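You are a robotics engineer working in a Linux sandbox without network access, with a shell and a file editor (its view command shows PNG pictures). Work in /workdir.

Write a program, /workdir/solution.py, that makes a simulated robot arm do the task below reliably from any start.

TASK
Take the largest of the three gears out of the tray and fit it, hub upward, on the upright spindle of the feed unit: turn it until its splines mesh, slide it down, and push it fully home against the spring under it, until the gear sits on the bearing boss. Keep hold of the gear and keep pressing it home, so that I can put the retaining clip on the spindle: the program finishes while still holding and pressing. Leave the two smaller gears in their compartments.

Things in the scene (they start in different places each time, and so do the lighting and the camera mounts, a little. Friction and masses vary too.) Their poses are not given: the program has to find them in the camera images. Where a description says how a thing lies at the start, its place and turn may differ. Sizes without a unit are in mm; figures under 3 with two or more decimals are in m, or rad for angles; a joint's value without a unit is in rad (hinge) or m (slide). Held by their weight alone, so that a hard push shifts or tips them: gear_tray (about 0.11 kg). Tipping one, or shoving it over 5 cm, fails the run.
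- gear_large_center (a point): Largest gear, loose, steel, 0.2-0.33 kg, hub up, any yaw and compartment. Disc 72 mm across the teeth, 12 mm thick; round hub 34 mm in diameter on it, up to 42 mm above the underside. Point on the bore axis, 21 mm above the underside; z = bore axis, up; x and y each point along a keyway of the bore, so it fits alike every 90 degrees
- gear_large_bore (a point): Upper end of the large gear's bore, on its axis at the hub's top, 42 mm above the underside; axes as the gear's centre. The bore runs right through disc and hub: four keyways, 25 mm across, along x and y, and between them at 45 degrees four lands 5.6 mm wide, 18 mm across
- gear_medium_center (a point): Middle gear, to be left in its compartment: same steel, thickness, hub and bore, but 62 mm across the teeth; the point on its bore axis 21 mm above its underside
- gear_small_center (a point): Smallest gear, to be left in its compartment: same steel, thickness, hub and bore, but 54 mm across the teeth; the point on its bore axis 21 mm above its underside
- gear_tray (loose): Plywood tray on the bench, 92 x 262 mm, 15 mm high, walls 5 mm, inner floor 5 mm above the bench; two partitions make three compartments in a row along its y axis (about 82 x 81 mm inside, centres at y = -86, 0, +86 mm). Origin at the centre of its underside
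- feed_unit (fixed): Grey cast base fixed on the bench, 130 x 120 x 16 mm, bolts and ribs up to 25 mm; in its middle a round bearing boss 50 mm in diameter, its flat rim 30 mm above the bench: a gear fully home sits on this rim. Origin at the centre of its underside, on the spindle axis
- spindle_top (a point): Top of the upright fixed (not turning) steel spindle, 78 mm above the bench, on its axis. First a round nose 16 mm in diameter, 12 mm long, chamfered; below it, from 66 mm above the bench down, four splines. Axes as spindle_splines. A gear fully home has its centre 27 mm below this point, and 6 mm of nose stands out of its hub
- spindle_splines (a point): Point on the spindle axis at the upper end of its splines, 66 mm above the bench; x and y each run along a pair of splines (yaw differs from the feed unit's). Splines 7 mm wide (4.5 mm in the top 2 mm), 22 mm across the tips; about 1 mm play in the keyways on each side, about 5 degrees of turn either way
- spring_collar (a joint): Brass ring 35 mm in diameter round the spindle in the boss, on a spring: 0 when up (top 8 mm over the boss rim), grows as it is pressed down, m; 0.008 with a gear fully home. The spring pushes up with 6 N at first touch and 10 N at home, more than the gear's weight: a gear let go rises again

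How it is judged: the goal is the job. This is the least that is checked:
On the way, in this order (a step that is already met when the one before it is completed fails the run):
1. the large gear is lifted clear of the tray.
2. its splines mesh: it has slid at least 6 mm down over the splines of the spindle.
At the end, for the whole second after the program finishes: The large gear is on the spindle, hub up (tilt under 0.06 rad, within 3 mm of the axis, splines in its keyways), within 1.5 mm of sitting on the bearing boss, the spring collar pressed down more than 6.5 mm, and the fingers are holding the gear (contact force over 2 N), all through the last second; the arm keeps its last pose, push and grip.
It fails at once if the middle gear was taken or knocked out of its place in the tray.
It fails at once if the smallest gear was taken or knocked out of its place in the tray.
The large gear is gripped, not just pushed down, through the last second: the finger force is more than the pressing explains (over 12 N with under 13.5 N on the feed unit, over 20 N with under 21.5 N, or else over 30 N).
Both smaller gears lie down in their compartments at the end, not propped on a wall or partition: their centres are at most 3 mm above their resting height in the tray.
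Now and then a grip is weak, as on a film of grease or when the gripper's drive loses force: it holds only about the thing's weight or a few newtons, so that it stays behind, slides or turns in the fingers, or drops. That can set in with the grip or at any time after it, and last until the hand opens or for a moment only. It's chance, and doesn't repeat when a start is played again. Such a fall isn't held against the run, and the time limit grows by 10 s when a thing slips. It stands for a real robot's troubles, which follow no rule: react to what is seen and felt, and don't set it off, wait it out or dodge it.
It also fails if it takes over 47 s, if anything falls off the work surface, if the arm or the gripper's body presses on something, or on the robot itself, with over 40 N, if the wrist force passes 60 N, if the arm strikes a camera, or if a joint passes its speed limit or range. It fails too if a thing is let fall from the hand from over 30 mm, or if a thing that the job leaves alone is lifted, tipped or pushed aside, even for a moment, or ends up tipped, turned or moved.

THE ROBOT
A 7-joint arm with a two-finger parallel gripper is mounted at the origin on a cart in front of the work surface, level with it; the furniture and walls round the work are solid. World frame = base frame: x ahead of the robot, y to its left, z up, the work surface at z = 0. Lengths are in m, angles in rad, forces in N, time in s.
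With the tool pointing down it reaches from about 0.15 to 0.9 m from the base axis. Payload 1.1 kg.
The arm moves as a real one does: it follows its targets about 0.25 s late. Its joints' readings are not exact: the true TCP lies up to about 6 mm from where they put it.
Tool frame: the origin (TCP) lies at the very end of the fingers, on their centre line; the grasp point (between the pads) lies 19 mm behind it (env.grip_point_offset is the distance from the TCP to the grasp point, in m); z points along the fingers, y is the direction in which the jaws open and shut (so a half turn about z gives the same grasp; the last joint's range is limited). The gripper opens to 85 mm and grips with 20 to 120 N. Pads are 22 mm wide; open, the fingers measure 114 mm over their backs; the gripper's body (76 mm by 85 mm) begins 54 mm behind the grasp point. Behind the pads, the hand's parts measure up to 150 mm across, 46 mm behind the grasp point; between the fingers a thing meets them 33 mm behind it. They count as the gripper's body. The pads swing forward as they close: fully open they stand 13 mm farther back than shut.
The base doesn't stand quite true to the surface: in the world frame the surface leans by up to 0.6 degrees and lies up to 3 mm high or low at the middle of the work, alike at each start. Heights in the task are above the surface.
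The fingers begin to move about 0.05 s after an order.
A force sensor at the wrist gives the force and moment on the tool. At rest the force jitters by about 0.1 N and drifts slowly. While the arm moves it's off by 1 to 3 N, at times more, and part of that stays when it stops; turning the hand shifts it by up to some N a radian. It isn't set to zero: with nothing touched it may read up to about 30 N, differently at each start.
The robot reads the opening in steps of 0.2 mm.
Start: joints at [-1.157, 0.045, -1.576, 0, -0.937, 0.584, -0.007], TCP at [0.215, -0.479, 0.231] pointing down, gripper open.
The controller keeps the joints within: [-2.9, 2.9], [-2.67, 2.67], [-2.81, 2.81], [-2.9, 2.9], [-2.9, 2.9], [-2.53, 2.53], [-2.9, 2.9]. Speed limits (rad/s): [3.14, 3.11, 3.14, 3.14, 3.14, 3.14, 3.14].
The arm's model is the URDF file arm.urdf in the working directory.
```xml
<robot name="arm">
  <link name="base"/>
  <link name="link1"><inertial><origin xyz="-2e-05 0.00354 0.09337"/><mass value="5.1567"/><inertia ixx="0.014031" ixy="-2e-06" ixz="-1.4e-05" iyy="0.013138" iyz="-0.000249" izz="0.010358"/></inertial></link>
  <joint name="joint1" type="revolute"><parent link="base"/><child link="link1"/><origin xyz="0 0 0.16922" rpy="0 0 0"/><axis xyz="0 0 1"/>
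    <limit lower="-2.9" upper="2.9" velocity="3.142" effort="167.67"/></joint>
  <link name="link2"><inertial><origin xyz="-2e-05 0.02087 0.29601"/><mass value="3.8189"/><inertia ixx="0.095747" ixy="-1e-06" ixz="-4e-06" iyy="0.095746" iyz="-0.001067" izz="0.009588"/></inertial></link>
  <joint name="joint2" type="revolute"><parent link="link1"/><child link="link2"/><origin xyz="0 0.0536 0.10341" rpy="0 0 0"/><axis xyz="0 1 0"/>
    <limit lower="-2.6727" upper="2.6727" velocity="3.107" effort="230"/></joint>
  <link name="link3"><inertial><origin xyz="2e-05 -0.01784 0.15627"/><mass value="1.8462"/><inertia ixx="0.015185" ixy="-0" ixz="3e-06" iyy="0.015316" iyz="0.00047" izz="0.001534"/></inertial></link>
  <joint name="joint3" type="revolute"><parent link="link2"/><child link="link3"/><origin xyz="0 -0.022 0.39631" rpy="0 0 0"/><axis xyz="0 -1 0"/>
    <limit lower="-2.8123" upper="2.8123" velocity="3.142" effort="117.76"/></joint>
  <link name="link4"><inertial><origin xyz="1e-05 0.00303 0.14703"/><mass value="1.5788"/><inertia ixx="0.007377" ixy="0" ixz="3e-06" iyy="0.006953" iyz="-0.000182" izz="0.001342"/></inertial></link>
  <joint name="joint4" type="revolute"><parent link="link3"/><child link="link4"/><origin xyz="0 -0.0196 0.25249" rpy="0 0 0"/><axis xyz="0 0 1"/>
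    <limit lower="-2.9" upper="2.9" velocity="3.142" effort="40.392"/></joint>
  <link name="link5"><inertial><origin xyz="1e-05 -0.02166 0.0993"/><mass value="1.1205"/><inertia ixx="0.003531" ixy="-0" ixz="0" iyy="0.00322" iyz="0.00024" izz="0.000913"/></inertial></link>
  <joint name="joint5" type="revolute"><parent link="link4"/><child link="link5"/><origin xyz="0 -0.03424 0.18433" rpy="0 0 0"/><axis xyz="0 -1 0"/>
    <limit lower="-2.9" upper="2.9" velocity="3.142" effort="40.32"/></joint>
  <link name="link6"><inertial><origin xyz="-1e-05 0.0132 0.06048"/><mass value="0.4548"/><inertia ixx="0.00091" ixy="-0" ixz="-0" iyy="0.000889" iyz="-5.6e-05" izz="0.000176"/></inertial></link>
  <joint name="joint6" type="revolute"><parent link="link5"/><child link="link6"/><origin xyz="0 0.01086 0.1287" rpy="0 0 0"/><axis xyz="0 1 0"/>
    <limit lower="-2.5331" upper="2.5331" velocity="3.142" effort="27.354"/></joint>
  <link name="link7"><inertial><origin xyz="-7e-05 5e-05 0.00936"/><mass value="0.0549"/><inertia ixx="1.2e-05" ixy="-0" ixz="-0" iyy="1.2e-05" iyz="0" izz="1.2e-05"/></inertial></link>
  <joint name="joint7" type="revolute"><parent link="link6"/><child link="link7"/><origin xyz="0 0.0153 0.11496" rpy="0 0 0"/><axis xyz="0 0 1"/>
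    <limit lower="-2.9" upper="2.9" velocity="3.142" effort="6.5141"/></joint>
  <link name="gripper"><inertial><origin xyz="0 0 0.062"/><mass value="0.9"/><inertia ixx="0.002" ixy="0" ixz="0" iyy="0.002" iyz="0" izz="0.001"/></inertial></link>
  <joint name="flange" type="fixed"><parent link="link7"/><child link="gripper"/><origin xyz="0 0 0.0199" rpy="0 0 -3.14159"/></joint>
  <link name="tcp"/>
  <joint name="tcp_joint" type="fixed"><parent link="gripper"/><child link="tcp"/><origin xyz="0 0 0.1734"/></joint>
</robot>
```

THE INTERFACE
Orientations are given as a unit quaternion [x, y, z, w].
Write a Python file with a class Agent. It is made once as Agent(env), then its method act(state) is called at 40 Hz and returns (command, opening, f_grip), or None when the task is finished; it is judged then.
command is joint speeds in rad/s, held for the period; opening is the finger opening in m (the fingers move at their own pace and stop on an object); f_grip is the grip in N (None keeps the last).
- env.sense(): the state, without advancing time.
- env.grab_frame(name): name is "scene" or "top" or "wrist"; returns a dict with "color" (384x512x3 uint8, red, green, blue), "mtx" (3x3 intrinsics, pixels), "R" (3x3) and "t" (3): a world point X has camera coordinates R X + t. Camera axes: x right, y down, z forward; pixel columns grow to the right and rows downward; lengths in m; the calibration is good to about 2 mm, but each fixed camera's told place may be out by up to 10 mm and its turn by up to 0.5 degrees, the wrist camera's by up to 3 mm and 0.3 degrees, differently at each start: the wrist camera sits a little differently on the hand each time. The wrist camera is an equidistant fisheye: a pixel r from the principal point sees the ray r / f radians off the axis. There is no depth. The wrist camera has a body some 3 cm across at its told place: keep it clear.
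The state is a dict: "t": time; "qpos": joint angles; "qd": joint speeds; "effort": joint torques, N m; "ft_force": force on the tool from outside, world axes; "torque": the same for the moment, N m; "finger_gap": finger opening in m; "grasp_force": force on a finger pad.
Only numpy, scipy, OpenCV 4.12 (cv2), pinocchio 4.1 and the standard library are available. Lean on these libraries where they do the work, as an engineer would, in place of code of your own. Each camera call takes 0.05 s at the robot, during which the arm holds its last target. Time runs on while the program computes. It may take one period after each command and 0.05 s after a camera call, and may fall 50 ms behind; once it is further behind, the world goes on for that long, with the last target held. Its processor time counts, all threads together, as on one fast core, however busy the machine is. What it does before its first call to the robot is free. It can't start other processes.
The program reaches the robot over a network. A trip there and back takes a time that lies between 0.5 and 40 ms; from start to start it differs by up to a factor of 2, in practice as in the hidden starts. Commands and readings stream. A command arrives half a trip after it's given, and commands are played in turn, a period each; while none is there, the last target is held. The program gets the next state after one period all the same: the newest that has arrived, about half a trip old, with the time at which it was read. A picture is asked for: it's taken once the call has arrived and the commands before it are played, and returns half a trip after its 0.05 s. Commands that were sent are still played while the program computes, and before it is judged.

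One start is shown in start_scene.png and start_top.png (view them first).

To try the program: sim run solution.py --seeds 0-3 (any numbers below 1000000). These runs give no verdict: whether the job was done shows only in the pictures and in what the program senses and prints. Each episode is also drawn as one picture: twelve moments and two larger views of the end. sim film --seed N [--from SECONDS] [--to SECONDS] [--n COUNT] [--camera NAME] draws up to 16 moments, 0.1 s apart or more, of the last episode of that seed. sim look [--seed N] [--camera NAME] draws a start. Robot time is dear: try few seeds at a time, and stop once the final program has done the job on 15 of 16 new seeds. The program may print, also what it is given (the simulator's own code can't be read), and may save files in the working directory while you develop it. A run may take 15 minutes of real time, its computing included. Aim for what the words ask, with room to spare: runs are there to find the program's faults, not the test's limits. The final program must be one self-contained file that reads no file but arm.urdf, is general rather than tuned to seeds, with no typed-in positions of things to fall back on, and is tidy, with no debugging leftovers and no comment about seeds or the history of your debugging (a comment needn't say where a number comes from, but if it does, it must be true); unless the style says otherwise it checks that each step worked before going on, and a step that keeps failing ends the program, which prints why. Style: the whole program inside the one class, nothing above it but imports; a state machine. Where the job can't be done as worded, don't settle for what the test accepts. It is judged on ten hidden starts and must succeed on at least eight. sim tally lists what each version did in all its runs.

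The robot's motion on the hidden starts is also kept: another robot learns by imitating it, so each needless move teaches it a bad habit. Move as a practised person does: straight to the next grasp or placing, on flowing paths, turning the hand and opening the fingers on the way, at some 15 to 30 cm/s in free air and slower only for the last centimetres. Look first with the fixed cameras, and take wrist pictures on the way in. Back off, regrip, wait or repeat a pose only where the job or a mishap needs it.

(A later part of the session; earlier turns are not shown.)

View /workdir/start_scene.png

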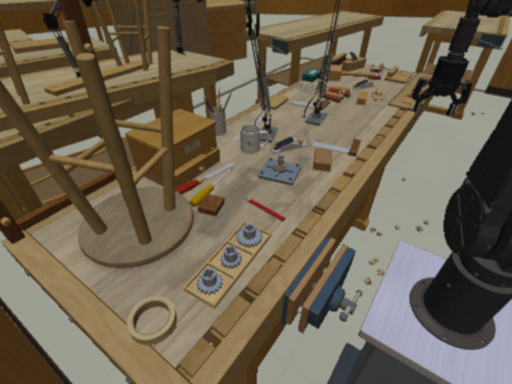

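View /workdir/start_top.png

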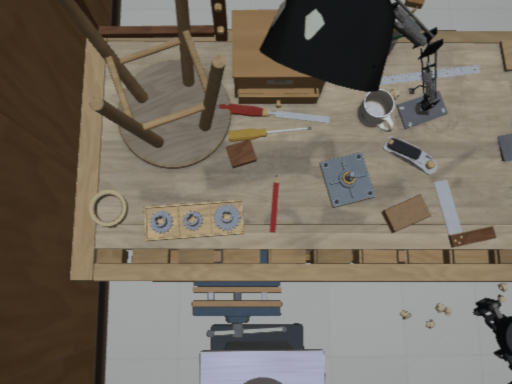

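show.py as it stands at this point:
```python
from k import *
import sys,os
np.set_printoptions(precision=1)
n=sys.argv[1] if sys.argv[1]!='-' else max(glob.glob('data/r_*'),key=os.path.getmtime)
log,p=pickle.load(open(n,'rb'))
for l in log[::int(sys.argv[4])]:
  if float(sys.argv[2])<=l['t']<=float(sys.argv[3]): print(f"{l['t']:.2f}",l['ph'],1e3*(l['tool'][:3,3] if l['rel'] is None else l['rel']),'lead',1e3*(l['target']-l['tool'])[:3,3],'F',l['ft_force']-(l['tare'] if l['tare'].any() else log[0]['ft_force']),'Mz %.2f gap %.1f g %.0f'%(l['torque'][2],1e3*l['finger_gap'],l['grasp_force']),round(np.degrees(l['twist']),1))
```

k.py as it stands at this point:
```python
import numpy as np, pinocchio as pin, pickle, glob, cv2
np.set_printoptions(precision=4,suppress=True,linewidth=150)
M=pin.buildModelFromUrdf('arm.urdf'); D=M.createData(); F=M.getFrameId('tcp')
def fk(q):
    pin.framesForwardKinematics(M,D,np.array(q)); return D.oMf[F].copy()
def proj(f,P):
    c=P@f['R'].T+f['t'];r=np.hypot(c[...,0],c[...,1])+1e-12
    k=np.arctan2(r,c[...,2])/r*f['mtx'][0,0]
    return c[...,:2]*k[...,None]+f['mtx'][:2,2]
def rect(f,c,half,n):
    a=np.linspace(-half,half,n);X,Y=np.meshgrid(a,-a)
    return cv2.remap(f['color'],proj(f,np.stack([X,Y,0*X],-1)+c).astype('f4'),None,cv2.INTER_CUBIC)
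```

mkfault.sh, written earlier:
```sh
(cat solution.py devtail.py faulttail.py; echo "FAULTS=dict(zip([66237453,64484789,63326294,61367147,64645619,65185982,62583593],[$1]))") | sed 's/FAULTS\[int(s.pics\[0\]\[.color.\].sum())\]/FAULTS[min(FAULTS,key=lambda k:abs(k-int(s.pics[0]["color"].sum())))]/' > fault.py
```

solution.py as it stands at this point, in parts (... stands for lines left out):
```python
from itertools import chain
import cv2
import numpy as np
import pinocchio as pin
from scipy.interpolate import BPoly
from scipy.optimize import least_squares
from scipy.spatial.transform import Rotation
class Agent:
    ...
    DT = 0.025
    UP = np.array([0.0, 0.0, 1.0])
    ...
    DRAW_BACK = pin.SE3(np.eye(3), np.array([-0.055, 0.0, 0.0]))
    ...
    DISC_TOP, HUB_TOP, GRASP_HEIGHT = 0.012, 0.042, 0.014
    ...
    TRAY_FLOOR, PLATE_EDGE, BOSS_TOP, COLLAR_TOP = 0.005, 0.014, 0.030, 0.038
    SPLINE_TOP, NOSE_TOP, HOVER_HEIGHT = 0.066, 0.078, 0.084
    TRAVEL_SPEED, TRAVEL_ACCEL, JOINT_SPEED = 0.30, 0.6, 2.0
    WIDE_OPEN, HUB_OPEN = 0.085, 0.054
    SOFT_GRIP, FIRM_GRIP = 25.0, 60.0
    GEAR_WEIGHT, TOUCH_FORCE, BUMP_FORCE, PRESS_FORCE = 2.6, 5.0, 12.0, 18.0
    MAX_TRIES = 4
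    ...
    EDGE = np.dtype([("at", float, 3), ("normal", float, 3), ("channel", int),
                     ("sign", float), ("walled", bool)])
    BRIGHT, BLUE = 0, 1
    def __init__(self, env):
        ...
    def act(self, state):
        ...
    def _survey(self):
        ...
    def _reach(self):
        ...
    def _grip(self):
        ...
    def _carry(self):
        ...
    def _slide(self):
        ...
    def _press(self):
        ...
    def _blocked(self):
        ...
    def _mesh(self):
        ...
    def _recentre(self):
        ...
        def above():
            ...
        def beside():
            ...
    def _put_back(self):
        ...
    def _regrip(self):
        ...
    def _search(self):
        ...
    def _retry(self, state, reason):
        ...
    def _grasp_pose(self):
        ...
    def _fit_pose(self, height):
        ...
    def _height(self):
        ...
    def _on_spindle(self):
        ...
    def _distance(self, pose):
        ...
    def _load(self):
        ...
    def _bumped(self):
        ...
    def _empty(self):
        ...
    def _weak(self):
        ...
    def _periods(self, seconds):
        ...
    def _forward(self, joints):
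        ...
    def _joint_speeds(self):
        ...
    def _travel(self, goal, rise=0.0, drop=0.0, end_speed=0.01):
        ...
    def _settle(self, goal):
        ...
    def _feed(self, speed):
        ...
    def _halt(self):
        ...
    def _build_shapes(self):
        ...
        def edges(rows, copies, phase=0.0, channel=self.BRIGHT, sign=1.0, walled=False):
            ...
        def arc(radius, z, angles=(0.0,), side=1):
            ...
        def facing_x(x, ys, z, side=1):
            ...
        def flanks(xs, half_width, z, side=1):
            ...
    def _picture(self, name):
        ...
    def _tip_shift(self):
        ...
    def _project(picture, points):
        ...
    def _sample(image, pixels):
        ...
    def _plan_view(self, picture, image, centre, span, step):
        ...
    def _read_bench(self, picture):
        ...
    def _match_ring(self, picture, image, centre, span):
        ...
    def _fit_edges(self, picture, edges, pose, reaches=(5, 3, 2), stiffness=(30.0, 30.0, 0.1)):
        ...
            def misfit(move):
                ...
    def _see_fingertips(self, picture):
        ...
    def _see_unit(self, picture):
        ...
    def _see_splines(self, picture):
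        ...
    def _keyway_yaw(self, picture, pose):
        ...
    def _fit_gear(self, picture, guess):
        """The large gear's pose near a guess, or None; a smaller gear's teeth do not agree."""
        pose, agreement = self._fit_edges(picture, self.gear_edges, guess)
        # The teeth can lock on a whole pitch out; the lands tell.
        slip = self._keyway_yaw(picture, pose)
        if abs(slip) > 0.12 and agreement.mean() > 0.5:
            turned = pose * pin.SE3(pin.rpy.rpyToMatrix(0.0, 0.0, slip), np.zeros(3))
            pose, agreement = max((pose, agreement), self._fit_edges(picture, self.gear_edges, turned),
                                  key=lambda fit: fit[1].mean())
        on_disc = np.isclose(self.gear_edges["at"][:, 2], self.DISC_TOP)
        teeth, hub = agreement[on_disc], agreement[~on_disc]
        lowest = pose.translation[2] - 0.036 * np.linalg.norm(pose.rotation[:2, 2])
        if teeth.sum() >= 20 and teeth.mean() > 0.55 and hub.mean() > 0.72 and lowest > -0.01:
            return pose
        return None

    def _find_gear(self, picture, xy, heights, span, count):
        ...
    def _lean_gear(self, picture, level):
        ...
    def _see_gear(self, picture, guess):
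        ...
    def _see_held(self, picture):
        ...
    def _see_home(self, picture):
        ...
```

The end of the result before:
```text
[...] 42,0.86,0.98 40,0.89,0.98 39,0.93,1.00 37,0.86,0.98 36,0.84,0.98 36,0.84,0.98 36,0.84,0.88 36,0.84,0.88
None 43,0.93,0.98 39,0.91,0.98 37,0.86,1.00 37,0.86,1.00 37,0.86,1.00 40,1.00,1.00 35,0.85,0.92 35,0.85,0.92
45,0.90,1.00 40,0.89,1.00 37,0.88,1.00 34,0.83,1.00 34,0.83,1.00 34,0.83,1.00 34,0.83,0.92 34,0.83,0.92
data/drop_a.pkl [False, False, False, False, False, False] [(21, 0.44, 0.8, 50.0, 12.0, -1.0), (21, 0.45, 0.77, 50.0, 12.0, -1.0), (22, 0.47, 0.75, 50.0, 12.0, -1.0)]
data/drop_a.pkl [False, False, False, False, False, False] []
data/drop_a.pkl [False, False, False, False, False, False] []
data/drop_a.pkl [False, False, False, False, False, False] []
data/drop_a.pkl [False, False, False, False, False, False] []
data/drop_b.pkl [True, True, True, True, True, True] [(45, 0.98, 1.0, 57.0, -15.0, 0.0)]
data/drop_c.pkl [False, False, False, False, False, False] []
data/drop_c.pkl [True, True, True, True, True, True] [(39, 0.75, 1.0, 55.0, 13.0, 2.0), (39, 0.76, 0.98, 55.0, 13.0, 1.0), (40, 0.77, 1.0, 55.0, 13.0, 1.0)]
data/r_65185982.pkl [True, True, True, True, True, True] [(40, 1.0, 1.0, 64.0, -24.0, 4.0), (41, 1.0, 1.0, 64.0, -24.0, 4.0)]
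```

```bash
cd /workdir; sed -i 's/teeth.sum() >= 20 and teeth.mean() > 0.55/teeth.sum() >= 24 and teeth.mean() > 0.58/' solution.py; sh mkfault.sh "('yaw',-13),('drop',.001,1.2),None,('drop',.2,.25)"; sim run fault.py --seeds 3,4,6 | grep -v "splines \[\|unit q\|tips q\|gear q"; sed -n '345,$p' solution.py
```

```text
seed 3: ran (14.38 s, 0.2 s of it while the program computed)
  peaks (forces smoothed over 0.04 s; joint_speed as a share of its limit): {'wrist_N': 15.67, 'joint_speed': 0.31}
  printed:
    0.00 _reach
    FAULT ('yaw', -13)
    4.03 _grip
    4.28 _carry
    6.57 _slide
    7.87 _blocked
      RETRY _mesh the splines do not mesh
    Recovering: the splines do not mesh.
    7.89 _mesh
    9.82 _slide
    10.49 _press
    Gear home: pressing with 18 N, gripping with 62 N.
    12.01 after
    END load [-3.03  1.6  18.01] grip 61.55743092298508 h 0.03182675885751608 give [-0.09  0.06  0.  ] sag [ 0.88 -0.14  1.28] tips [ 0.02 -0.34 -1.1 ]
    /workdir/data/r_66237453.pkl
seed 4: ran (18.22 s, 0.28 s of it while the program computed)
  peaks (forces smoothed over 0.04 s; joint_speed as a share of its limit): {'wrist_N': 31.85, 'joint_speed': 0.44}
  printed:
    0.00 _reach
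    FAULT ('drop', 0.001, 1.2)
    4.51 _grip
    4.76 _carry
    FAULT on
      RETRY _put_back the grip is weak
    Recovering: the grip is weak.
    5.33 _put_back
    5.65 _regrip
    6.00 _reach
      RETRY _search the hand bumps into something on the way to the gear
    Recovering: the hand bumps into something on the way to the gear.
    6.37 _search
    7.49 _reach
    9.12 _grip
    9.38 _carry
    12.10 _slide
    14.15 _press
    Gear home: pressing with 18 N, gripping with 62 N.
    15.84 after
    END load [-3.39  1.8  18.29] grip 61.93925254046917 h 0.030977770735657134 give [-0.08  0.    0.  ] sag [0.66 0.47 1.3 ] tips [ 0.44 -0.42  2.51]
    /workdir/data/r_64484789.pkl
seed 6: ran (21.39 s, 0.49 s of it while the program computed)
  peaks (forces smoothed over 0.04 s; joint_speed as a share of its limit): {'wrist_N': 16.43, 'joint_speed': 0.34}
  printed:
    0.00 _reach
    FAULT ('drop', 0.2, 0.25)
    4.20 _grip
    4.45 _carry
      RETRY _search the gear has slipped out of the fingers
    Recovering: the gear has slipped out of the fingers.
    5.22 _search
    6.09 _reach
    7.78 _grip
    8.03 _carry
    FAULT on
      RETRY _search the gear has slipped out of the fingers
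    Recovering: the gear has slipped out of the fingers.
    10.02 _search
    11.34 _reach
    13.26 _grip
    13.51 _carry
    15.22 _slide
    17.27 _press
    Gear home: pressing with 17 N, gripping with 66 N.
    19.02 after
    END load [-4.52  2.03 18.74] grip 66.16231229156256 h 0.031559618070702865 give [-0.25  0.    0.  ] sag [ 0.74 -0.33  1.25] tips [-0.17  0.47 -2.01]
    /workdir/data/r_61367147.pkl
seed 3 drawn, picture: /workdir/pics/film_35_3.png
seed 4 drawn, picture: /workdir/pics/film_35_4.png
seed 6 drawn, picture: /workdir/pics/film_35_6.png
3 run
        gear = self._find_gear(self._picture("wrist"), last, np.arange(0.0, self.NOSE_TOP, 0.012),
                               span=0.13, count=5)
        if gear is None:
            return self._retry(self._search, "the large gear is not lying hub up anywhere in view")
        self.gear, self.sighted = gear, True
        return self._reach

    def _retry(self, state, reason):
        """Go to a recovery state, or give up if it has been needed too often."""
        self.tries[state.__name__] = self.tries.get(state.__name__, 0) + 1
        if self.tries[state.__name__] > self.MAX_TRIES:
            print(f"Stopped: {reason}.")
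            return None
        print(f"Recovering: {reason}.")
        return state

    # -------------------------------------------------------- goals and senses

    def _grasp_pose(self):
        """The tool pose round the hub, along the gear's axis."""
        axis = self.gear.rotation[:, 2]
        lean = pin.Quaternion.FromTwoVectors(self.UP, axis).matrix()
        return pin.SE3(lean @ pin.rpy.rpyToMatrix(np.pi, 0.0, self.heading),
                       self.gear.translation + self.GRASP_HEIGHT * axis)

    def _fit_pose(self, height):
        """The nearest tool pose that has the held gear on the spindle, keyways on splines."""
        now = pin.rpy.matrixToRpy(self.unit.actInv(self.target * self.held).rotation)[2]
        splines = np.angle(sum(self.spline_views)) / 4 + self.twist
        yaw = now + (splines - now + np.pi / 4) % (np.pi / 2) - np.pi / 4
        gear = self.unit * pin.SE3(pin.rpy.rpyToMatrix(0.0, 0.0, yaw), height * self.UP)
        return pin.SE3(np.eye(3), self.give - self.sag) * gear * self.held.inverse()

    def _height(self):
        """Height of the held gear's underside over the feed unit's."""
        return self.unit.actInv(self.tool * self.held).translation[2]

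    def _on_spindle(self):
        place = self.unit.actInv(self.tool * self.held).translation
        return np.linalg.norm(place[:2]) < 0.008 and place[2] < self.NOSE_TOP

    def _distance(self, pose):
        return np.linalg.norm(pose.translation - self.tool.translation)

    def _load(self):
        return np.mean(self.forces[-2:], axis=0) - self.tare

    def _bumped(self):
        return np.linalg.norm(self._load()) > self.BUMP_FORCE

    def _empty(self):
        return self.state["finger_gap"] < 0.026

    def _weak(self):
        return max(self.grips) < 0.5 * self.SOFT_GRIP

    # ------------------------------------------------------------------ motion

    def _periods(self, seconds):
        return round(seconds / self.DT)

    def _forward(self, joints):
        pin.framesForwardKinematics(self.model, self.data, np.asarray(joints))
        return self.data.oMf[self.tcp].copy()

    def _joint_speeds(self):
        """The joint speeds that take the commanded pose to the target in one period."""
        joints = self.joints
        for _ in range(3):
            error = pin.log6(self._forward(joints).actInv(self.target)).vector
            jacobian = pin.computeFrameJacobian(self.model, self.data, joints, self.tcp)
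            joints = np.clip(joints + np.linalg.lstsq(jacobian, error, rcond=1e-3)[0],
                             self.model.lowerPositionLimit + 0.05, self.model.upperPositionLimit - 0.05)
        speeds = (joints - self.joints) / self.DT
        speeds /= max(1.0, np.abs(speeds).max() / self.JOINT_SPEED)
        self.joints = self.joints + speeds * self.DT
        return speeds

    def _travel(self, goal, rise=0.0, drop=0.0, end_speed=0.01):
        """Follow a Bezier curve to goal(), which may change on the way.

        The curve leaves upward if `rise` is given and arrives from above if `drop` is.
        """
        start, end = self.target.copy(), goal()
        leave = [0.0, 0.5 * rise, 0.8 * rise, rise] if rise else [0.0]
        arrive = [drop, 0.6 * drop, 0.0] if drop else [0.0]
        grid = np.linspace(0.0, 1.0, 200)
        along = speed = 0.0
        while along < 1.0:
            end = pin.SE3.Interpolate(end, goal(), 0.2)
            corners = np.vstack([start.translation + np.outer(leave, self.UP),
                                 end.translation - np.outer(arrive, end.rotation[:, 2])])
            curve = BPoly(corners[:, None], [0.0, 1.0])
            lengths = np.append(0.0, np.cumsum(np.linalg.norm(np.diff(curve(grid), axis=0), axis=1) + 1e-9))
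            done = np.interp(along, grid, lengths)
            left = lengths[-1] - done
            turn = pin.log3(start.rotation.T @ end.rotation)
            speed = min(speed + self.TRAVEL_ACCEL * self.DT, self.TRAVEL_SPEED,
                        0.03 + 4.0 * done if rise else np.inf,
                        end_speed + min(5.0 * left, np.sqrt(self.TRAVEL_ACCEL * left)),
                        0.8 * lengths[-1] / (np.linalg.norm(turn) + 1e-9))
            done += speed * self.DT
            along = np.interp(done, lengths, grid)
            share = np.interp(done / lengths[-1], [0.08, 0.75], [0.0, 1.0])
            self.target = pin.SE3(start.rotation @ pin.exp3(turn * share ** 2 * (3 - 2 * share)), curve(along))
            yield

    def _settle(self, goal):
        """Let the arm catch up with goal(); returns whether it did."""
        for _ in range(self._periods(1.0)):
            if self._distance(goal()) < 0.0025:
                return True
            self.target = pin.SE3.Interpolate(self.target, goal(), 0.2)
            yield
        return False

    def _feed(self, speed):
        """One period along the spindle, downward positive, yielding to side forces."""
        side = self._load()[:2]
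        self.give[:2] += 0.0003 * (side - np.clip(side, -2.0, 2.0)) * self.DT
        height = self.unit.actInv((self.target * self.held).translation + self.sag - self.give)[2]
        self.target = pin.SE3.Interpolate(self.target, self._fit_pose(height), 0.2)
        self.target.translation -= speed * self.DT * self.unit.rotation[:, 2]

    def _halt(self):
        """Pull the target back to the height that the lagging arm has reached."""
        self.target.translation[2] = self.tool.translation[2] - self.sag[2]

    # ------------------------------------------------------------------ vision

    def _build_shapes(self):
        """Edge models of the large gear, the feed unit and the open fingertips."""
        def edges(rows, copies, phase=0.0, channel=self.BRIGHT, sign=1.0, walled=False):
            turns = Rotation.from_rotvec(np.outer(phase + np.arange(copies) * 2 * np.pi / copies, self.UP))
            return np.array([(turn @ row[:3], turn @ row[3:], channel, sign, walled)
                             for turn in turns.as_matrix() for row in np.array(rows)], self.EDGE)

        def arc(radius, z, angles=(0.0,), side=1):
            return [(radius * c, radius * s, z, side * c, side * s, 0)
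                    for c, s in zip(np.cos(angles), np.sin(angles))]

        def facing_x(x, ys, z, side=1):
            return [(x, y, z, side, 0, 0) for y in ys]

        def flanks(xs, half_width, z, side=1):
            return [(x, s * half_width, z, 0, s * side, 0) for x in xs for s in (-1, 1)]

        hub, disc = self.HUB_TOP, self.DISC_TOP
        land = facing_x(0.009, np.linspace(-0.0018, 0.0018, 4), hub, -1) + flanks((0.010, 0.011), 0.0028, hub)
        tooth = arc(0.0361, disc, (-0.02, 0.02)) + flanks((0.034,), 0.0026, disc)
        self.gear_edges = np.concatenate([
            edges(arc(0.0168, hub), 56, walled=True),
            edges(arc(0.0128, hub, np.linspace(-0.42, 0.42, 9), -1), 4, walled=True),
            edges(land, 4, np.pi / 4, walled=True),
            edges(tooth, 20, walled=True),
            edges(arc(0.0316, disc, (-0.02, 0.02)), 20, np.pi / 20, walled=True)])
        self.unit_edges = np.concatenate([
            edges(facing_x(0.065, np.linspace(-0.05, 0.05, 20), self.PLATE_EDGE), 2, channel=self.BLUE),
            edges(flanks(np.linspace(-0.055, 0.055, 20), 0.060, self.PLATE_EDGE), 1, channel=self.BLUE),
            edges(arc(0.0175, self.COLLAR_TOP), 40, channel=self.BLUE, sign=-1.0),
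            edges(arc(0.0060, self.NOSE_TOP), 24)])
        tips = (facing_x(0.0095, np.outer((-1, 1), np.linspace(0.045, 0.048, 5)).ravel(), 0.013)
                + flanks(np.linspace(-0.006, 0.006, 8), 0.043, 0.013, -1))
        self.tip_edges = edges(tips, 1, sign=-1.0)

    def _picture(self, name):
        """A frame with brightness and blueness channels, and the poses it was taken from."""
        frame = self.env.grab_frame(name)
        color = frame["color"].astype(np.float32) + 5.0
        camera = pin.SE3(np.array(frame["R"]), np.array(frame["t"])).inverse()
        tool = self.tool
        if name == "wrist" and self.mount is not None:
            tool = camera * self.mount.inverse()
            camera.translation -= tool.rotation @ self._tip_shift()
        return {"channels": (cv2.cvtColor(color, cv2.COLOR_RGB2GRAY), 150 * np.log(color[..., 2] / color[..., 0])),
                "steel": 1.5 * color[..., 2] - 0.5 * color[..., 0],
                "camera": camera, "tool": tool, "mtx": np.array(frame["mtx"]), "fisheye": name == "wrist"}

    def _tip_shift(self):
        return np.mean(self.tip_shifts, axis=0) if self.tip_shifts else np.zeros(3)

    @staticmethod
    def _project(picture, points):
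        local = (points - picture["camera"].translation) @ picture["camera"].rotation
        radius = np.hypot(local[..., :1], local[..., 1:2]) + 1e-12
        scale = np.arctan2(radius, local[..., 2:]) / radius if picture["fisheye"] else 1 / local[..., 2:]
        return local[..., :2] * scale * picture["mtx"][0, 0] + picture["mtx"][:2, 2]

    @staticmethod
    def _sample(image, pixels):
        return cv2.remap(image, pixels.astype(np.float32), None, cv2.INTER_CUBIC, borderMode=cv2.BORDER_REPLICATE)

    def _plan_view(self, picture, image, centre, span, step):
        """The image laid on the level plane through `centre`, and the place of each cell."""
        ticks = np.arange(-round(span / step), round(span / step) + 1) * step
        places = centre + np.stack(np.meshgrid(ticks, ticks, [0.0]), axis=-1)[:, :, 0]
        return self._sample(image, self._project(picture, places)), places

    def _read_bench(self, picture):
        """Rough poses of feed units, and places of the gears in the tray from small to large."""
        step = 0.0025
        blue, places = self._plan_view(picture, picture["channels"][self.BLUE],
                                       self.PLATE_EDGE * self.UP, 0.9, step)
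        steel = blue > np.median(picture["channels"][self.BLUE]) + 20
        units, gears = [], []
        for outline in cv2.findContours(steel.astype(np.uint8), cv2.RETR_LIST, cv2.CHAIN_APPROX_NONE)[0]:
            centre, sides, angle = cv2.minAreaRect(outline)
            place = places[0, 0, :2] + np.array(centre) * step
            short, long = np.sort(sides) * step
            area = -cv2.contourArea(outline, oriented=True) * step ** 2
            if 0.11 < short and long < 0.145 and area > 0.85 * short * long:
                yaw = np.radians(angle if sides[0] > sides[1] else angle + 90)
                units.append(pin.SE3(pin.rpy.rpyToMatrix(0.0, 0.0, yaw), np.append(place, 0.0)))
            elif 0.04 < short and long < min(0.08, 1.2 * short) and 0.6 < area / (short * long) < 0.87:
                gears.append((area, np.append(place, self.TRAY_FLOOR)))
        gears = [place for _, place in sorted(gears, key=lambda gear: gear[0])]
        return units, [a for a in gears if any(0.06 < np.linalg.norm(a - b) < 0.115 for b in gears)]

    def _match_ring(self, picture, image, centre, span):
        """How well a ring the size of hub or collar fits at each place round `centre`."""
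        radius = np.hypot(*np.mgrid[-20:21, -20:21])
        ring = (np.clip(radius - 12, 0, 1) * np.clip(17.7 - radius, 0, 1)).astype(np.float32)
        view, places = self._plan_view(picture, image, centre, span + 0.020, 0.001)
        return cv2.matchTemplate(view, ring, cv2.TM_CCOEFF_NORMED).ravel(), places[20:-20, 20:-20].reshape(-1, 3)

    def _fit_edges(self, picture, edges, pose, reaches=(5, 3, 2), stiffness=(30.0, 30.0, 0.1)):
        """Pull an edge model onto the picture, looking `reaches` pixels to either side.

        `stiffness` resists turning about the world axes, in pixels per radian.
        Returns the pose and whether each edge point agrees with it, masked where hidden.
        """
        index = np.arange(len(edges))
        for reach in reaches:
            axis, origin = pose.rotation[:, 2], pose.translation
            points, normals = edges["at"] @ pose.rotation.T, edges["normal"] @ pose.rotation.T
            sight = picture["camera"].translation - origin - points
            facing = np.sum(sight * normals, axis=1) / np.linalg.norm(sight, axis=1)
            # A side of the plate that faces the camera meets the bench at its foot.
            points[np.isclose(edges["at"][:, 2], self.PLATE_EDGE) & (facing > 0)] -= self.PLATE_EDGE * axis
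            pixels = self._project(picture, origin + points)
            tangents = self._project(picture, origin + points + 1e-4 * np.cross(axis, normals)) - pixels
            across = tangents[:, ::-1] * (-1, 1) / np.linalg.norm(tangents, axis=1, keepdims=True)
            visible = ((facing > 0.06) | ~edges["walled"]) & np.all(
                (pixels > 3) & (pixels < np.array(picture["steel"].shape[::-1]) - 4), axis=1)

            steps = np.arange(-reach - 1, reach + 1.01, 0.125)
            lines = pixels[:, None] + steps[:, None] * across[:, None]
            profiles = np.array([self._sample(image, lines) for image in picture["channels"]])[edges["channel"], index]
            falls = (profiles[:, :-12] - profiles[:, 12:]) * edges["sign"][:, None]
            peak = falls.argmax(axis=1)
            found = visible & (falls[index, peak] > 10) & (peak > 0) & (peak < falls.shape[1] - 1)
            if found.sum() < 12:
                return pose, np.ma.zeros(len(edges))
            seen = lines[index, peak + 6][found]

            def misfit(move):
                moved = self._project(picture, origin + move[:3] + points[found] @ pin.exp3(move[3:]).T)
                return np.append(np.sum((moved - seen) * across[found], axis=1), move[3:] * stiffness)

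            result = least_squares(misfit, np.zeros(6), loss="soft_l1" if reach > 2 else "cauchy", f_scale=0.5,
                                   x_scale=[0.001] * 3 + [0.03] * 3, max_nfev=8, ftol=1e-3)
            pose = pin.SE3(pin.exp3(result.x[3:]) @ pose.rotation, origin + result.x[:3])
        found[found] = np.abs(result.fun[:-3]) < 0.9
        return pose, np.ma.array(found, mask=~visible)

    def _see_fingertips(self, picture):
        """Correct the wrist camera's place by where it sees the wide open fingertips."""
        if self.state["finger_gap"] < self.WIDE_OPEN - 0.001:
            return
        upright = picture["tool"] * pin.SE3(np.diag([1.0, -1.0, -1.0]), np.zeros(3))
        pose, agreement = self._fit_edges(picture, self.tip_edges, upright, (10, 4, 2), (1e4, 1e4, 1e4))
        shift = self._tip_shift() + picture["tool"].actInv(pose.translation)
        if agreement.mean() > 0.8 and np.abs(shift).max() < 0.005:
            self.tip_shifts.append(shift)

    def _see_unit(self, picture):
        """Refine the feed unit's pose and its splines' yaw; returns whether it was seen."""
        scores, places = self._match_ring(picture, -picture["channels"][self.BLUE],
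                                          self.unit.act(self.COLLAR_TOP * self.UP), 0.035)
        if scores.max() < 0.5:
            return False
        level = pin.rpy.rpyToMatrix(0.0, 0.0, pin.rpy.matrixToRpy(self.unit.rotation)[2])
        guess = pin.SE3(level, places[scores.argmax()] - self.COLLAR_TOP * self.UP)
        pose, agreement = self._fit_edges(picture, self.unit_edges, guess, stiffness=(100.0, 100.0, 0.1))
        if agreement.mean() < 0.55 or pose.rotation[2, 2] < np.cos(0.04):
            return False
        self.unit = pose
        self._see_splines(picture)
        return True

    def _see_splines(self, picture):
        """Match the splines' bright upper ends where the nose does not hide them."""
        radius, angle = np.meshgrid([0.009, 0.0095, 0.010], np.radians(np.arange(0, 360, 2)))
        z = self.SPLINE_TOP - 0.001
        points = np.dstack([radius * np.cos(angle), radius * np.sin(angle), np.full_like(angle, z)])
        pixels = self._project(picture, points @ self.unit.rotation.T + self.unit.translation)
        eye = self.unit.actInv(picture["camera"].translation)
        slope = eye[:2] / (eye[2] - z)
        clear = np.all([np.linalg.norm(points[..., :2] + slope * up, axis=2) > 0.0084
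                        for up in (0.004, 0.008, 0.0115)], axis=0)
        shade = self._sample(picture["steel"], pixels)[clear]
        shade = np.clip(shade / np.percentile(shade, 90), 0.7, 0.95)
        yaws = np.radians(np.arange(-45, 45))
        off = np.abs((angle[clear] - yaws[:, None] + np.pi / 4) % (np.pi / 2) - np.pi / 4) * radius[clear]
        scores = np.corrcoef(np.clip(0.0035 - off, -0.0005, 0.0005), shade)[-1, :-1]
        if scores.max() > 0.5 and pixels.min() > 0:
            # Views from straight above count the most.
            weight = scores.max() ** 2 / (0.1 + slope @ slope) ** 2
            self.spline_views.append(weight * np.exp(4j * yaws[scores.argmax()]))

    def _keyway_yaw(self, picture, pose):
        """Yaw of the dark keyways between the bright lands, in the frame of this gear pose."""
        angle = np.radians(np.arange(0, 360, 3))
        ring = np.dstack([0.0107 * np.cos(angle), 0.0107 * np.sin(angle), np.full_like(angle, self.HUB_TOP)])
        shade = self._sample(picture["steel"], self._project(picture, ring @ pose.rotation.T + pose.translation))
        return np.angle(-shade[0] @ np.exp(4j * angle)) / 4

    def _fit_gear(self, picture, guess):
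        """The large gear's pose near a guess, or None; a smaller gear's teeth do not agree."""
        pose, agreement = self._fit_edges(picture, self.gear_edges, guess)
        # The teeth can lock on a whole pitch out; the lands tell.
        slip = self._keyway_yaw(picture, pose)
        if abs(slip) > 0.12 and agreement.mean() > 0.5:
            turned = pose * pin.SE3(pin.rpy.rpyToMatrix(0.0, 0.0, slip), np.zeros(3))
            pose, agreement = max((pose, agreement), self._fit_edges(picture, self.gear_edges, turned),
                                  key=lambda fit: fit[1].mean())
        on_disc = np.isclose(self.gear_edges["at"][:, 2], self.DISC_TOP)
        teeth, hub = agreement[on_disc], agreement[~on_disc]
        lowest = pose.translation[2] - 0.036 * np.linalg.norm(pose.rotation[:2, 2])
        if teeth.sum() >= 24 and teeth.mean() > 0.58 and hub.mean() > 0.72 and lowest > -0.01:
            return pose
        return None

    def _find_gear(self, picture, xy, heights, span, count):
        """Try the `count` likeliest hubs near `xy`, for undersides at these heights."""
        matches = [self._match_ring(picture, picture["steel"], np.append(xy, z + self.HUB_TOP), span)
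                   for z in heights]
        scores, places = (np.concatenate(part) for part in zip(*matches))
        places, scores = places[scores > 0.25], scores[scores > 0.25]
        for _ in range(count):
            if not len(scores):
                break
            hub = places[scores.argmax()]
            level = pin.SE3(np.eye(3), hub - self.HUB_TOP * self.UP)
            level.rotation = pin.rpy.rpyToMatrix(0.0, 0.0, self._keyway_yaw(picture, level))
            pose = self._fit_gear(picture, level)
            if pose is None:
                pose = self._fit_gear(picture, self._lean_gear(picture, level))
            if pose is not None:
                return pose
            apart = np.linalg.norm(self._project(picture, places) - self._project(picture, hub), axis=1) > 10
            scores, places = scores[apart], places[apart]
        return None

    def _lean_gear(self, picture, level):
        """A guess for a gear that may be propped up: place from the hub's top, lean from the teeth."""
        hub_edges = self.gear_edges[np.isclose(self.gear_edges["at"][:, 2], self.HUB_TOP)]
        pose, _ = self._fit_edges(picture, hub_edges, level, stiffness=(3.0, 3.0, 0.1))
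        hub, yaw = pose.act(self.HUB_TOP * self.UP), pin.rpy.matrixToRpy(pose.rotation)[2]
        leans = np.mgrid[-0.45:0.46:0.03, -0.45:0.46:0.03, 0:1].reshape(3, -1).T
        turns = Rotation.from_rotvec(leans).as_matrix() @ pin.rpy.rpyToMatrix(0.0, 0.0, yaw)
        # Tooth tops are bright and the gaps between them are not.
        pitch = np.arange(40) * np.pi / 20
        rim = np.array([0.034 * np.cos(pitch), 0.034 * np.sin(pitch), np.full(40, self.DISC_TOP - self.HUB_TOP)])
        shade = self._sample(picture["steel"], self._project(picture, hub + (turns @ rim).swapaxes(1, 2)))
        turn = turns[np.clip(shade[:, ::2] - shade[:, 1::2], -30, 30).sum(axis=1).argmax()]
        return pin.SE3(turn, hub - self.HUB_TOP * turn[:, 2])

    def _see_gear(self, picture, guess):
        """The large gear's pose within a few centimetres of a guess, or None."""
        if self.sighted:
            pose = self._fit_gear(picture, guess)
            if pose is not None:
                return pose
        return self._find_gear(picture, guess.translation[:2], guess.translation[2] - np.array([0.0, 0.008, 0.016]),
                               span=0.03, count=1)

    def _see_held(self, picture):
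        """Measure how the gear sits in the hand; returns whether it was seen."""
        gear = self._see_gear(picture, picture["tool"] * self.held)
        if gear is None:
            return False
        self.held = picture["tool"].actInv(gear)
        return True

    def _see_home(self, picture):
        """Whether the gear sits on the boss, judged against the plate in the same picture."""
        if not self._see_held(picture):
            return False
        outline = self.unit_edges[np.isclose(self.unit_edges["at"][:, 2], self.PLATE_EDGE)]
        plate, agreement = self._fit_edges(picture, outline, self.unit, stiffness=(1e3, 1e3, 0.1))
        if agreement.mean() > 0.6:
            return plate.actInv(picture["tool"] * self.held).translation[2] < self.BOSS_TOP + 0.0015
        return self._height() < self.BOSS_TOP + 0.003
```

```bash
cd /workdir; python3 show.py data/r_64484789.pkl 5.9 6.5 3; sim run solution.py --seeds 200-207 | grep -v printed; sim run solution.py --seeds 208-215 | grep -v printed
```

```text
5.95 _regrip [ 48.5 436.   13.6] lead [-0.9  1.1 -1.6] F [-3.2 -1.2 12. ] Mz 0.13 gap 38.0 g 5 0.0
6.09 _reach [ 48.7 436.1  13.7] lead [-1.7  0.1 -1.5] F [-2.  -0.8  8.4] Mz 0.12 gap 38.0 g 3 0.0
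6.17 _reach [ 48.8 436.1  13.7] lead [-3.5 -2.5 -4.3] F [-2.  -0.5  7.5] Mz 0.13 gap 38.0 g 2 0.0
6.24 _reach [ 48.8 436.1  13.7] lead [ -4.1  -3.6 -11.8] F [-1.9 -0.6  7.4] Mz 0.12 gap 38.0 g 2 0.0
6.32 _reach [ 48.8 436.1  13.7] lead [ -4.3  -3.8 -18. ] F [-2.  -0.5  7.7] Mz 0.12 gap 38.0 g 2 0.0
6.39 _search [519.4 259.9  49.8] lead [-4.2 -3.7  0.1] F [-2.3  0.8 25.5] Mz 0.09 gap 38.0 g 11 0.0
6.47 _search [520.9 260.3  48.9] lead [-5.5 -4.1  5.5] F [ 3.3 -4.7 34.6] Mz 0.22 gap 41.7 g 16 0.0
seed 200: ran (12.04 s, 0.7 s of it while the program computed)
  peaks (forces smoothed over 0.04 s; joint_speed as a share of its limit): {'wrist_N': 19.98, 'joint_speed': 0.37}
    Gear home: pressing with 19 N, gripping with 62 N.
seed 201: ran (15.92 s, 0.47 s of it while the program computed)
  peaks (forces smoothed over 0.04 s; joint_speed as a share of its limit): {'wrist_N': 16.21, 'joint_speed': 0.48}
    Recovering: the gear has slipped out of the fingers.
    Gear home: pressing with 18 N, gripping with 68 N.
seed 202: ran (12.11 s, 0.47 s of it while the program computed)
  peaks (forces smoothed over 0.04 s; joint_speed as a share of its limit): {'wrist_N': 16.08, 'joint_speed': 0.34}
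    Gear home: pressing with 19 N, gripping with 63 N.
seed 203: ran (11.77 s, 0.36 s of it while the program computed)
  peaks (forces smoothed over 0.04 s; joint_speed as a share of its limit): {'wrist_N': 16.25, 'joint_speed': 0.33}
    Gear home: pressing with 17 N, gripping with 62 N.
seed 204: ran (12.38 s)
  peaks (forces smoothed over 0.04 s; joint_speed as a share of its limit): {'wrist_N': 15.5, 'joint_speed': 0.28}
    Gear home: pressing with 18 N, gripping with 62 N.
seed 205: ran (12.43 s, 0.23 s of it while the program computed)
  peaks (forces smoothed over 0.04 s; joint_speed as a share of its limit): {'wrist_N': 15.46, 'joint_speed': 0.29}
    Gear home: pressing with 17 N, gripping with 61 N.
seed 206: ran (12.82 s, 0.14 s of it while the program computed)
  peaks (forces smoothed over 0.04 s; joint_speed as a share of its limit): {'wrist_N': 17.86, 'joint_speed': 0.28}
    Gear home: pressing with 18 N, gripping with 61 N.
seed 207: ran (16.92 s, 0.34 s of it while the program computed)
  peaks (forces smoothed over 0.04 s; joint_speed as a share of its limit): {'wrist_N': 17.97, 'joint_speed': 0.26}
    Recovering: the wrist camera does not find the large gear.
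    Recovering: the grip is weak.
    Gear home: pressing with 18 N, gripping with 68 N.
seed 200 drawn, picture: /workdir/pics/film_43_200.png
seed 201 drawn, picture: /workdir/pics/film_43_201.png
seed 202 drawn, picture: /workdir/pics/film_43_202.png
seed 203 drawn, picture: /workdir/pics/film_43_203.png
seed 204 drawn, picture: /workdir/pics/film_43_204.png
seed 205 drawn, picture: /workdir/pics/film_43_205.png
seed 206 drawn, picture: /workdir/pics/film_43_206.png
seed 207 drawn, picture: /workdir/pics/film_43_207.png
8 run
seed 208: ran (11.46 s, 0.18 s of it while the program computed)
  peaks (forces smoothed over 0.04 s; joint_speed as a share of its limit): {'wrist_N': 15.36, 'joint_speed': 0.47}
    Gear home: pressing with 18 N, gripping with 61 N.
seed 209: ran (12.54 s, 0.34 s of it while the program computed)
  peaks (forces smoothed over 0.04 s; joint_speed as a share of its limit): {'wrist_N': 14.97, 'joint_speed': 0.27}
    Gear home: pressing with 17 N, gripping with 62 N.
seed 210: ran (11.6 s, 0.17 s of it while the program computed)
  peaks (forces smoothed over 0.04 s; joint_speed as a share of its limit): {'wrist_N': 18.16, 'joint_speed': 0.23}
    Gear home: pressing with 18 N, gripping with 61 N.
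seed 211: ran (13.25 s, 0.26 s of it while the program computed)
  peaks (forces smoothed over 0.04 s; joint_speed as a share of its limit): {'wrist_N': 16.69, 'joint_speed': 0.31}
    Gear home: pressing with 18 N, gripping with 61 N.
seed 212: ran (12.82 s, 0.05 s of it while the program computed)
  peaks (forces smoothed over 0.04 s; joint_speed as a share of its limit): {'wrist_N': 16.39, 'joint_speed': 0.34}
    Gear home: pressing with 18 N, gripping with 72 N.
seed 213: ran (11.27 s, 0.12 s of it while the program computed)
  peaks (forces smoothed over 0.04 s; joint_speed as a share of its limit): {'wrist_N': 16.02, 'joint_speed': 0.31}
    Gear home: pressing with 18 N, gripping with 61 N.
seed 214: ran (12.45 s, 0.19 s of it while the program computed)
  peaks (forces smoothed over 0.04 s; joint_speed as a share of its limit): {'wrist_N': 15.33, 'joint_speed': 0.28}
    Gear home: pressing with 17 N, gripping with 61 N.
seed 215: ran (11.67 s)
  peaks (forces smoothed over 0.04 s; joint_speed as a share of its limit): {'wrist_N': 17.13, 'joint_speed': 0.51}
    Gear home: pressing with 18 N, gripping with 68 N.
seed 208 drawn, picture: /workdir/pics/film_51_208.png
seed 209 drawn, picture: /workdir/pics/film_51_209.png
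seed 210 drawn, picture: /workdir/pics/film_51_210.png
seed 211 drawn, picture: /workdir/pics/film_51_211.png
seed 212 drawn, picture: /workdir/pics/film_51_212.png
seed 213 drawn, picture: /workdir/pics/film_51_213.png
seed 214 drawn, picture: /workdir/pics/film_51_214.png
seed 215 drawn, picture: /workdir/pics/film_51_215.png
8 run
```

```bash
cd /workdir; python3 -c "
import cv2,glob,numpy as np
I=[]
for s in range(200,216):
    im=cv2.imread(glob.glob(f'pics/film_*_{s}.png')[0]);a=cv2.resize(im[860:1000,240:400],(206,180));I.append(np.hstack([a,im[820:1000,720:990]]))
cv2.imwrite('m.png',np.vstack([np.hstack(I[i:i+4]) for i in range(0,16,4)]))"; cat solution.py devtail.py > dev.py; sim run dev.py --seeds 207 | grep -v "splines \["
```

View /workdir/m.png

View /workdir/pics/film_43_207.png

```text
seed 207: ran (13.56 s, 0.16 s of it while the program computed)
  peaks (forces smoothed over 0.04 s; joint_speed as a share of its limit): {'wrist_N': 14.75, 'joint_speed': 0.26}
  printed:
      0.00 tips q=0.92/0.92 [ 2.52 -2.25 -0.07] [180.  -0.   0.]
    0.00 _reach
      1.97 tips q=0.88/0.88 [-0.43  0.04  0.97] [180.  -0.   0.]
      1.97 unit q=0.79/1.00 [ 624.84 -200.92   -0.32] [ -0.51   0.1  160.23]
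      3.18 gear q=0.19/0.21 [492.37 266.97  13.77] [  5.77   3.92 -15.47]
      3.18 gear q=0.18/0.09 [498.46 230.3   26.45] [-29.68 -10.14  -0.59]
      3.43 gear q=0.86/0.91 [510.93 244.79   7.75] [-0.09 -0.23  5.31]
      3.73 gear q=0.96/0.93 [510.75 244.37   7.76] [-0.26 -0.25  5.29]
    4.45 _grip
    4.70 _carry
      5.35 gear q=0.91/0.83 [ 0.77  0.   14.87] [-179.98    0.1   -77.43]
      6.79 unit q=0.99/1.00 [ 618.16 -201.61    2.48] [ -0.53  -0.35 160.  ]
      6.99 unit q=0.86/0.85 [ 618.35 -201.49    2.5 ] [ -0.28  -0.09 160.01]
      6.99 gear q=0.91/0.80 [ 0.83 -0.12 14.83] [179.98   0.17 -77.46]
    7.51 _slide
    9.53 _press
      11.08 gear q=0.86/0.80 [ 1.02 -0.17 14.86] [179.58   0.41 -77.45]
    Gear home: pressing with 17 N, gripping with 62 N.
    11.18 after
    END load [-3.36  3.32 17.07] grip 62.163519859313965 h 0.03155059905437932 give [-0.07  0.1   0.  ] sag [1.14 0.52 1.6 ] tips [ 2.3  -2.23  0.42]
    /workdir/data/r_67789639.pkl
seed 207 drawn, picture: /workdir/pics/film_52_207.png
1 run
```

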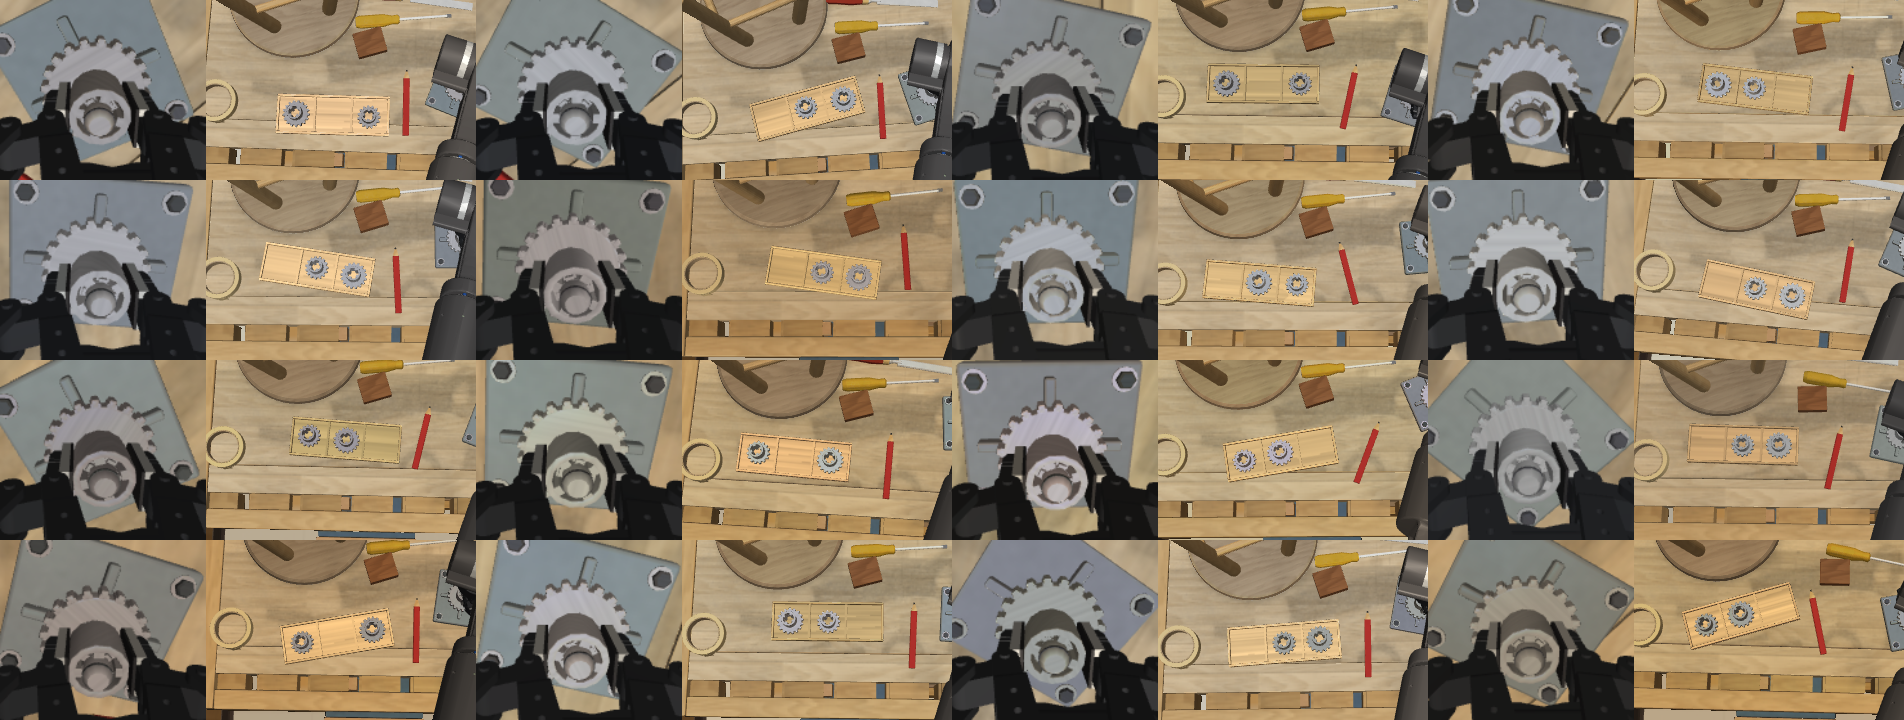

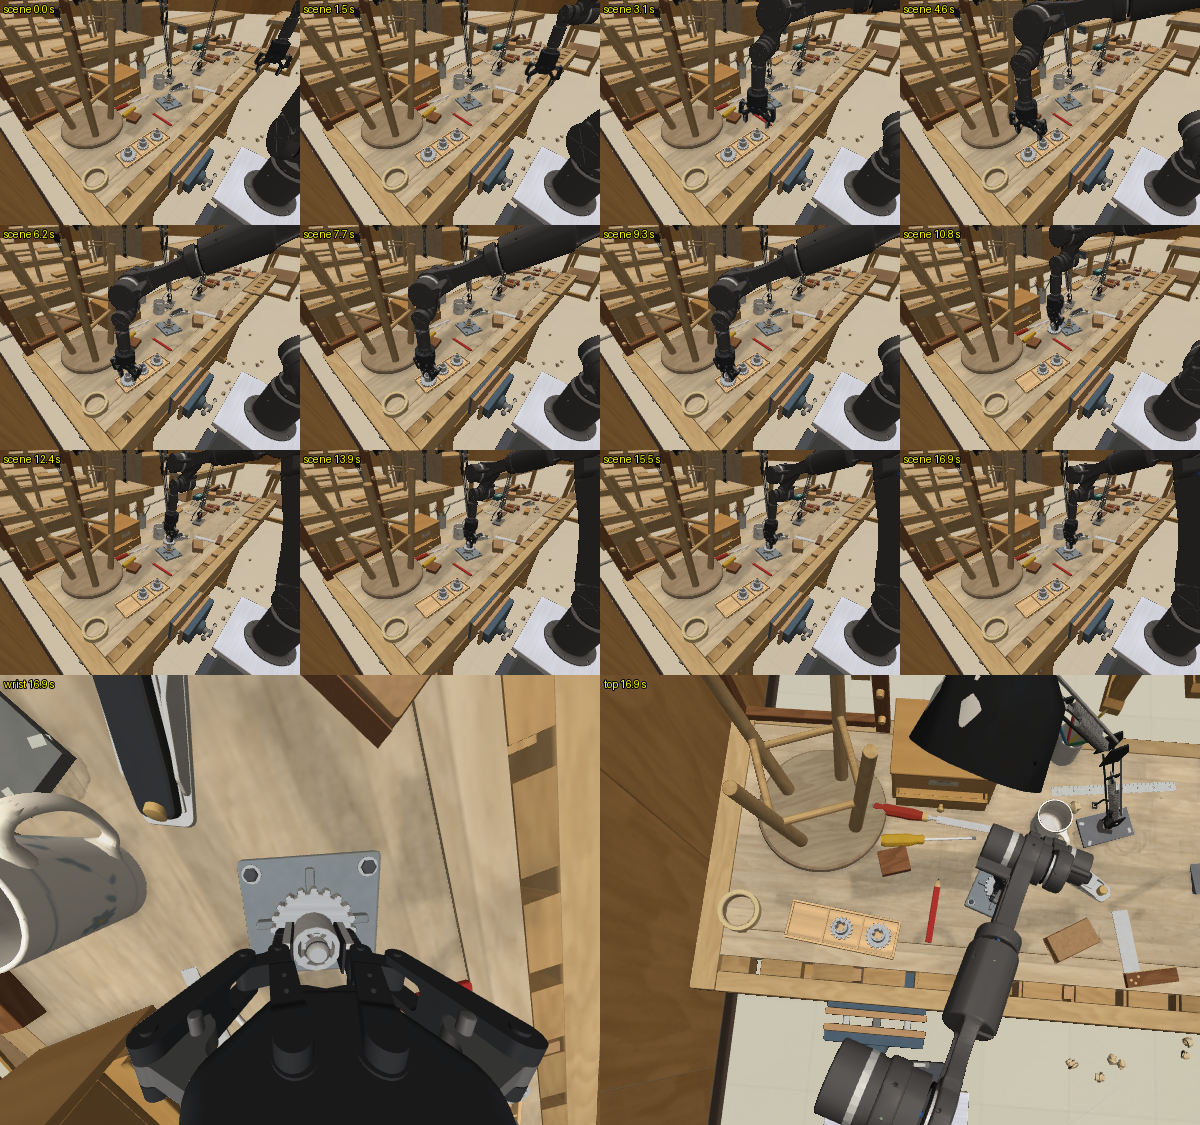

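```bash
cd /workdir; python3 -c "
from k import *
log,P=pickle.load(open('data/r_67789639.pkl','rb'))
cv2.imwrite('m.png',np.hstack([f['color'][...,::-1] for f in P[3:6]]))"; sim tally solution.py; mkdir -p dev_files; mv probe*.py t[0-9_]*.py v*.py k.py ed.py show.py dev.py devtail.py fault*.py mkfault.sh m0.png m1.png data dev_files/; ls
```

View /workdir/m.png

```text
version 1, probe0.py: 1 runs, on seeds 1; peak wrist force 0 N, highest fall 0 mm, largest shift of a thing to be left alone 0 mm
version 2, probe1.py: 2 runs, on seeds 1-2; peak wrist force 25 N, highest fall 0 mm, largest shift of a thing to be left alone 10 mm
version 3, dev.py: 1 runs, on seeds 3; peak wrist force 30 N, highest fall 0 mm, largest shift of a thing to be left alone 0 mm
version 4, dev.py: 1 runs, on seeds 3; peak wrist force 15 N, highest fall 0 mm, largest shift of a thing to be left alone 0 mm
version 5, dev.py: 6 runs, on seeds 4-9; peak wrist force 19 N, highest fall 0 mm, largest shift of a thing to be left alone 0 mm
version 6, fault.py: 7 runs, on seeds 3-9; peak wrist force 31 N, highest fall 84 mm, largest shift of a thing to be left alone 10 mm
version 7, fault.py: 6 runs, on seeds 3-8; peak wrist force 30 N, highest fall 28 mm, largest shift of a thing to be left alone 29 mm
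version 8, solution.py: 8 runs, on seeds 100-107; peak wrist force 17 N, highest fall 0 mm, largest shift of a thing to be left alone 0 mm
version 9, fault.py: 3 runs, on seeds 3-4,6; peak wrist force 32 N, highest fall 84 mm, largest shift of a thing to be left alone 20 mm
version 10, solution.py as it stands: 16 runs, on seeds 200-215; peak wrist force 20 N, highest fall 0 mm, largest shift of a thing to be left alone 0 mm
version 11, dev.py: 1 runs, on seeds 207; peak wrist force 15 N, highest fall 0 mm, largest shift of a thing to be left alone 0 mm
arm.urdf
dev_files
m.png
pics
solution.py
start_scene.png
start_top.png
```

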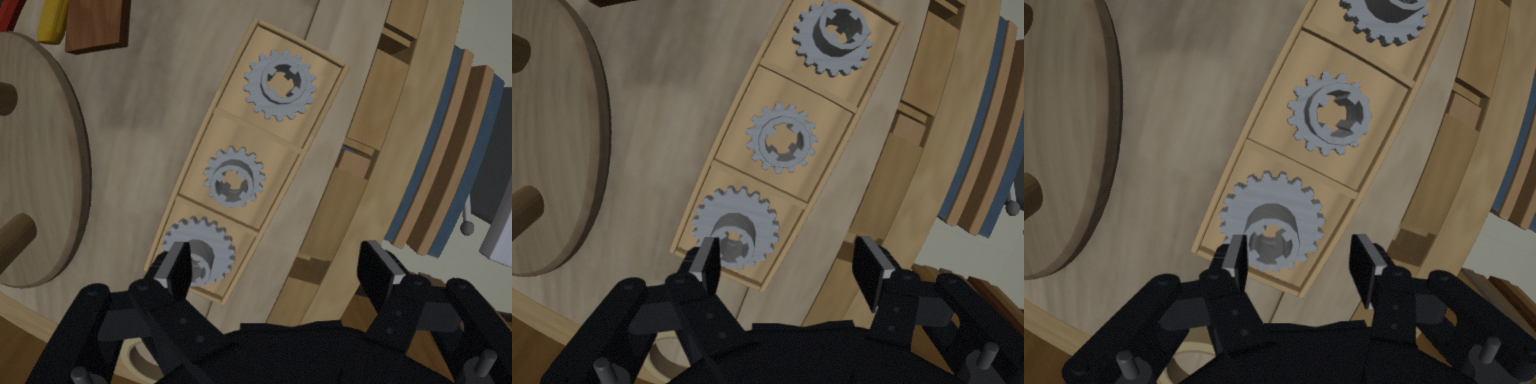

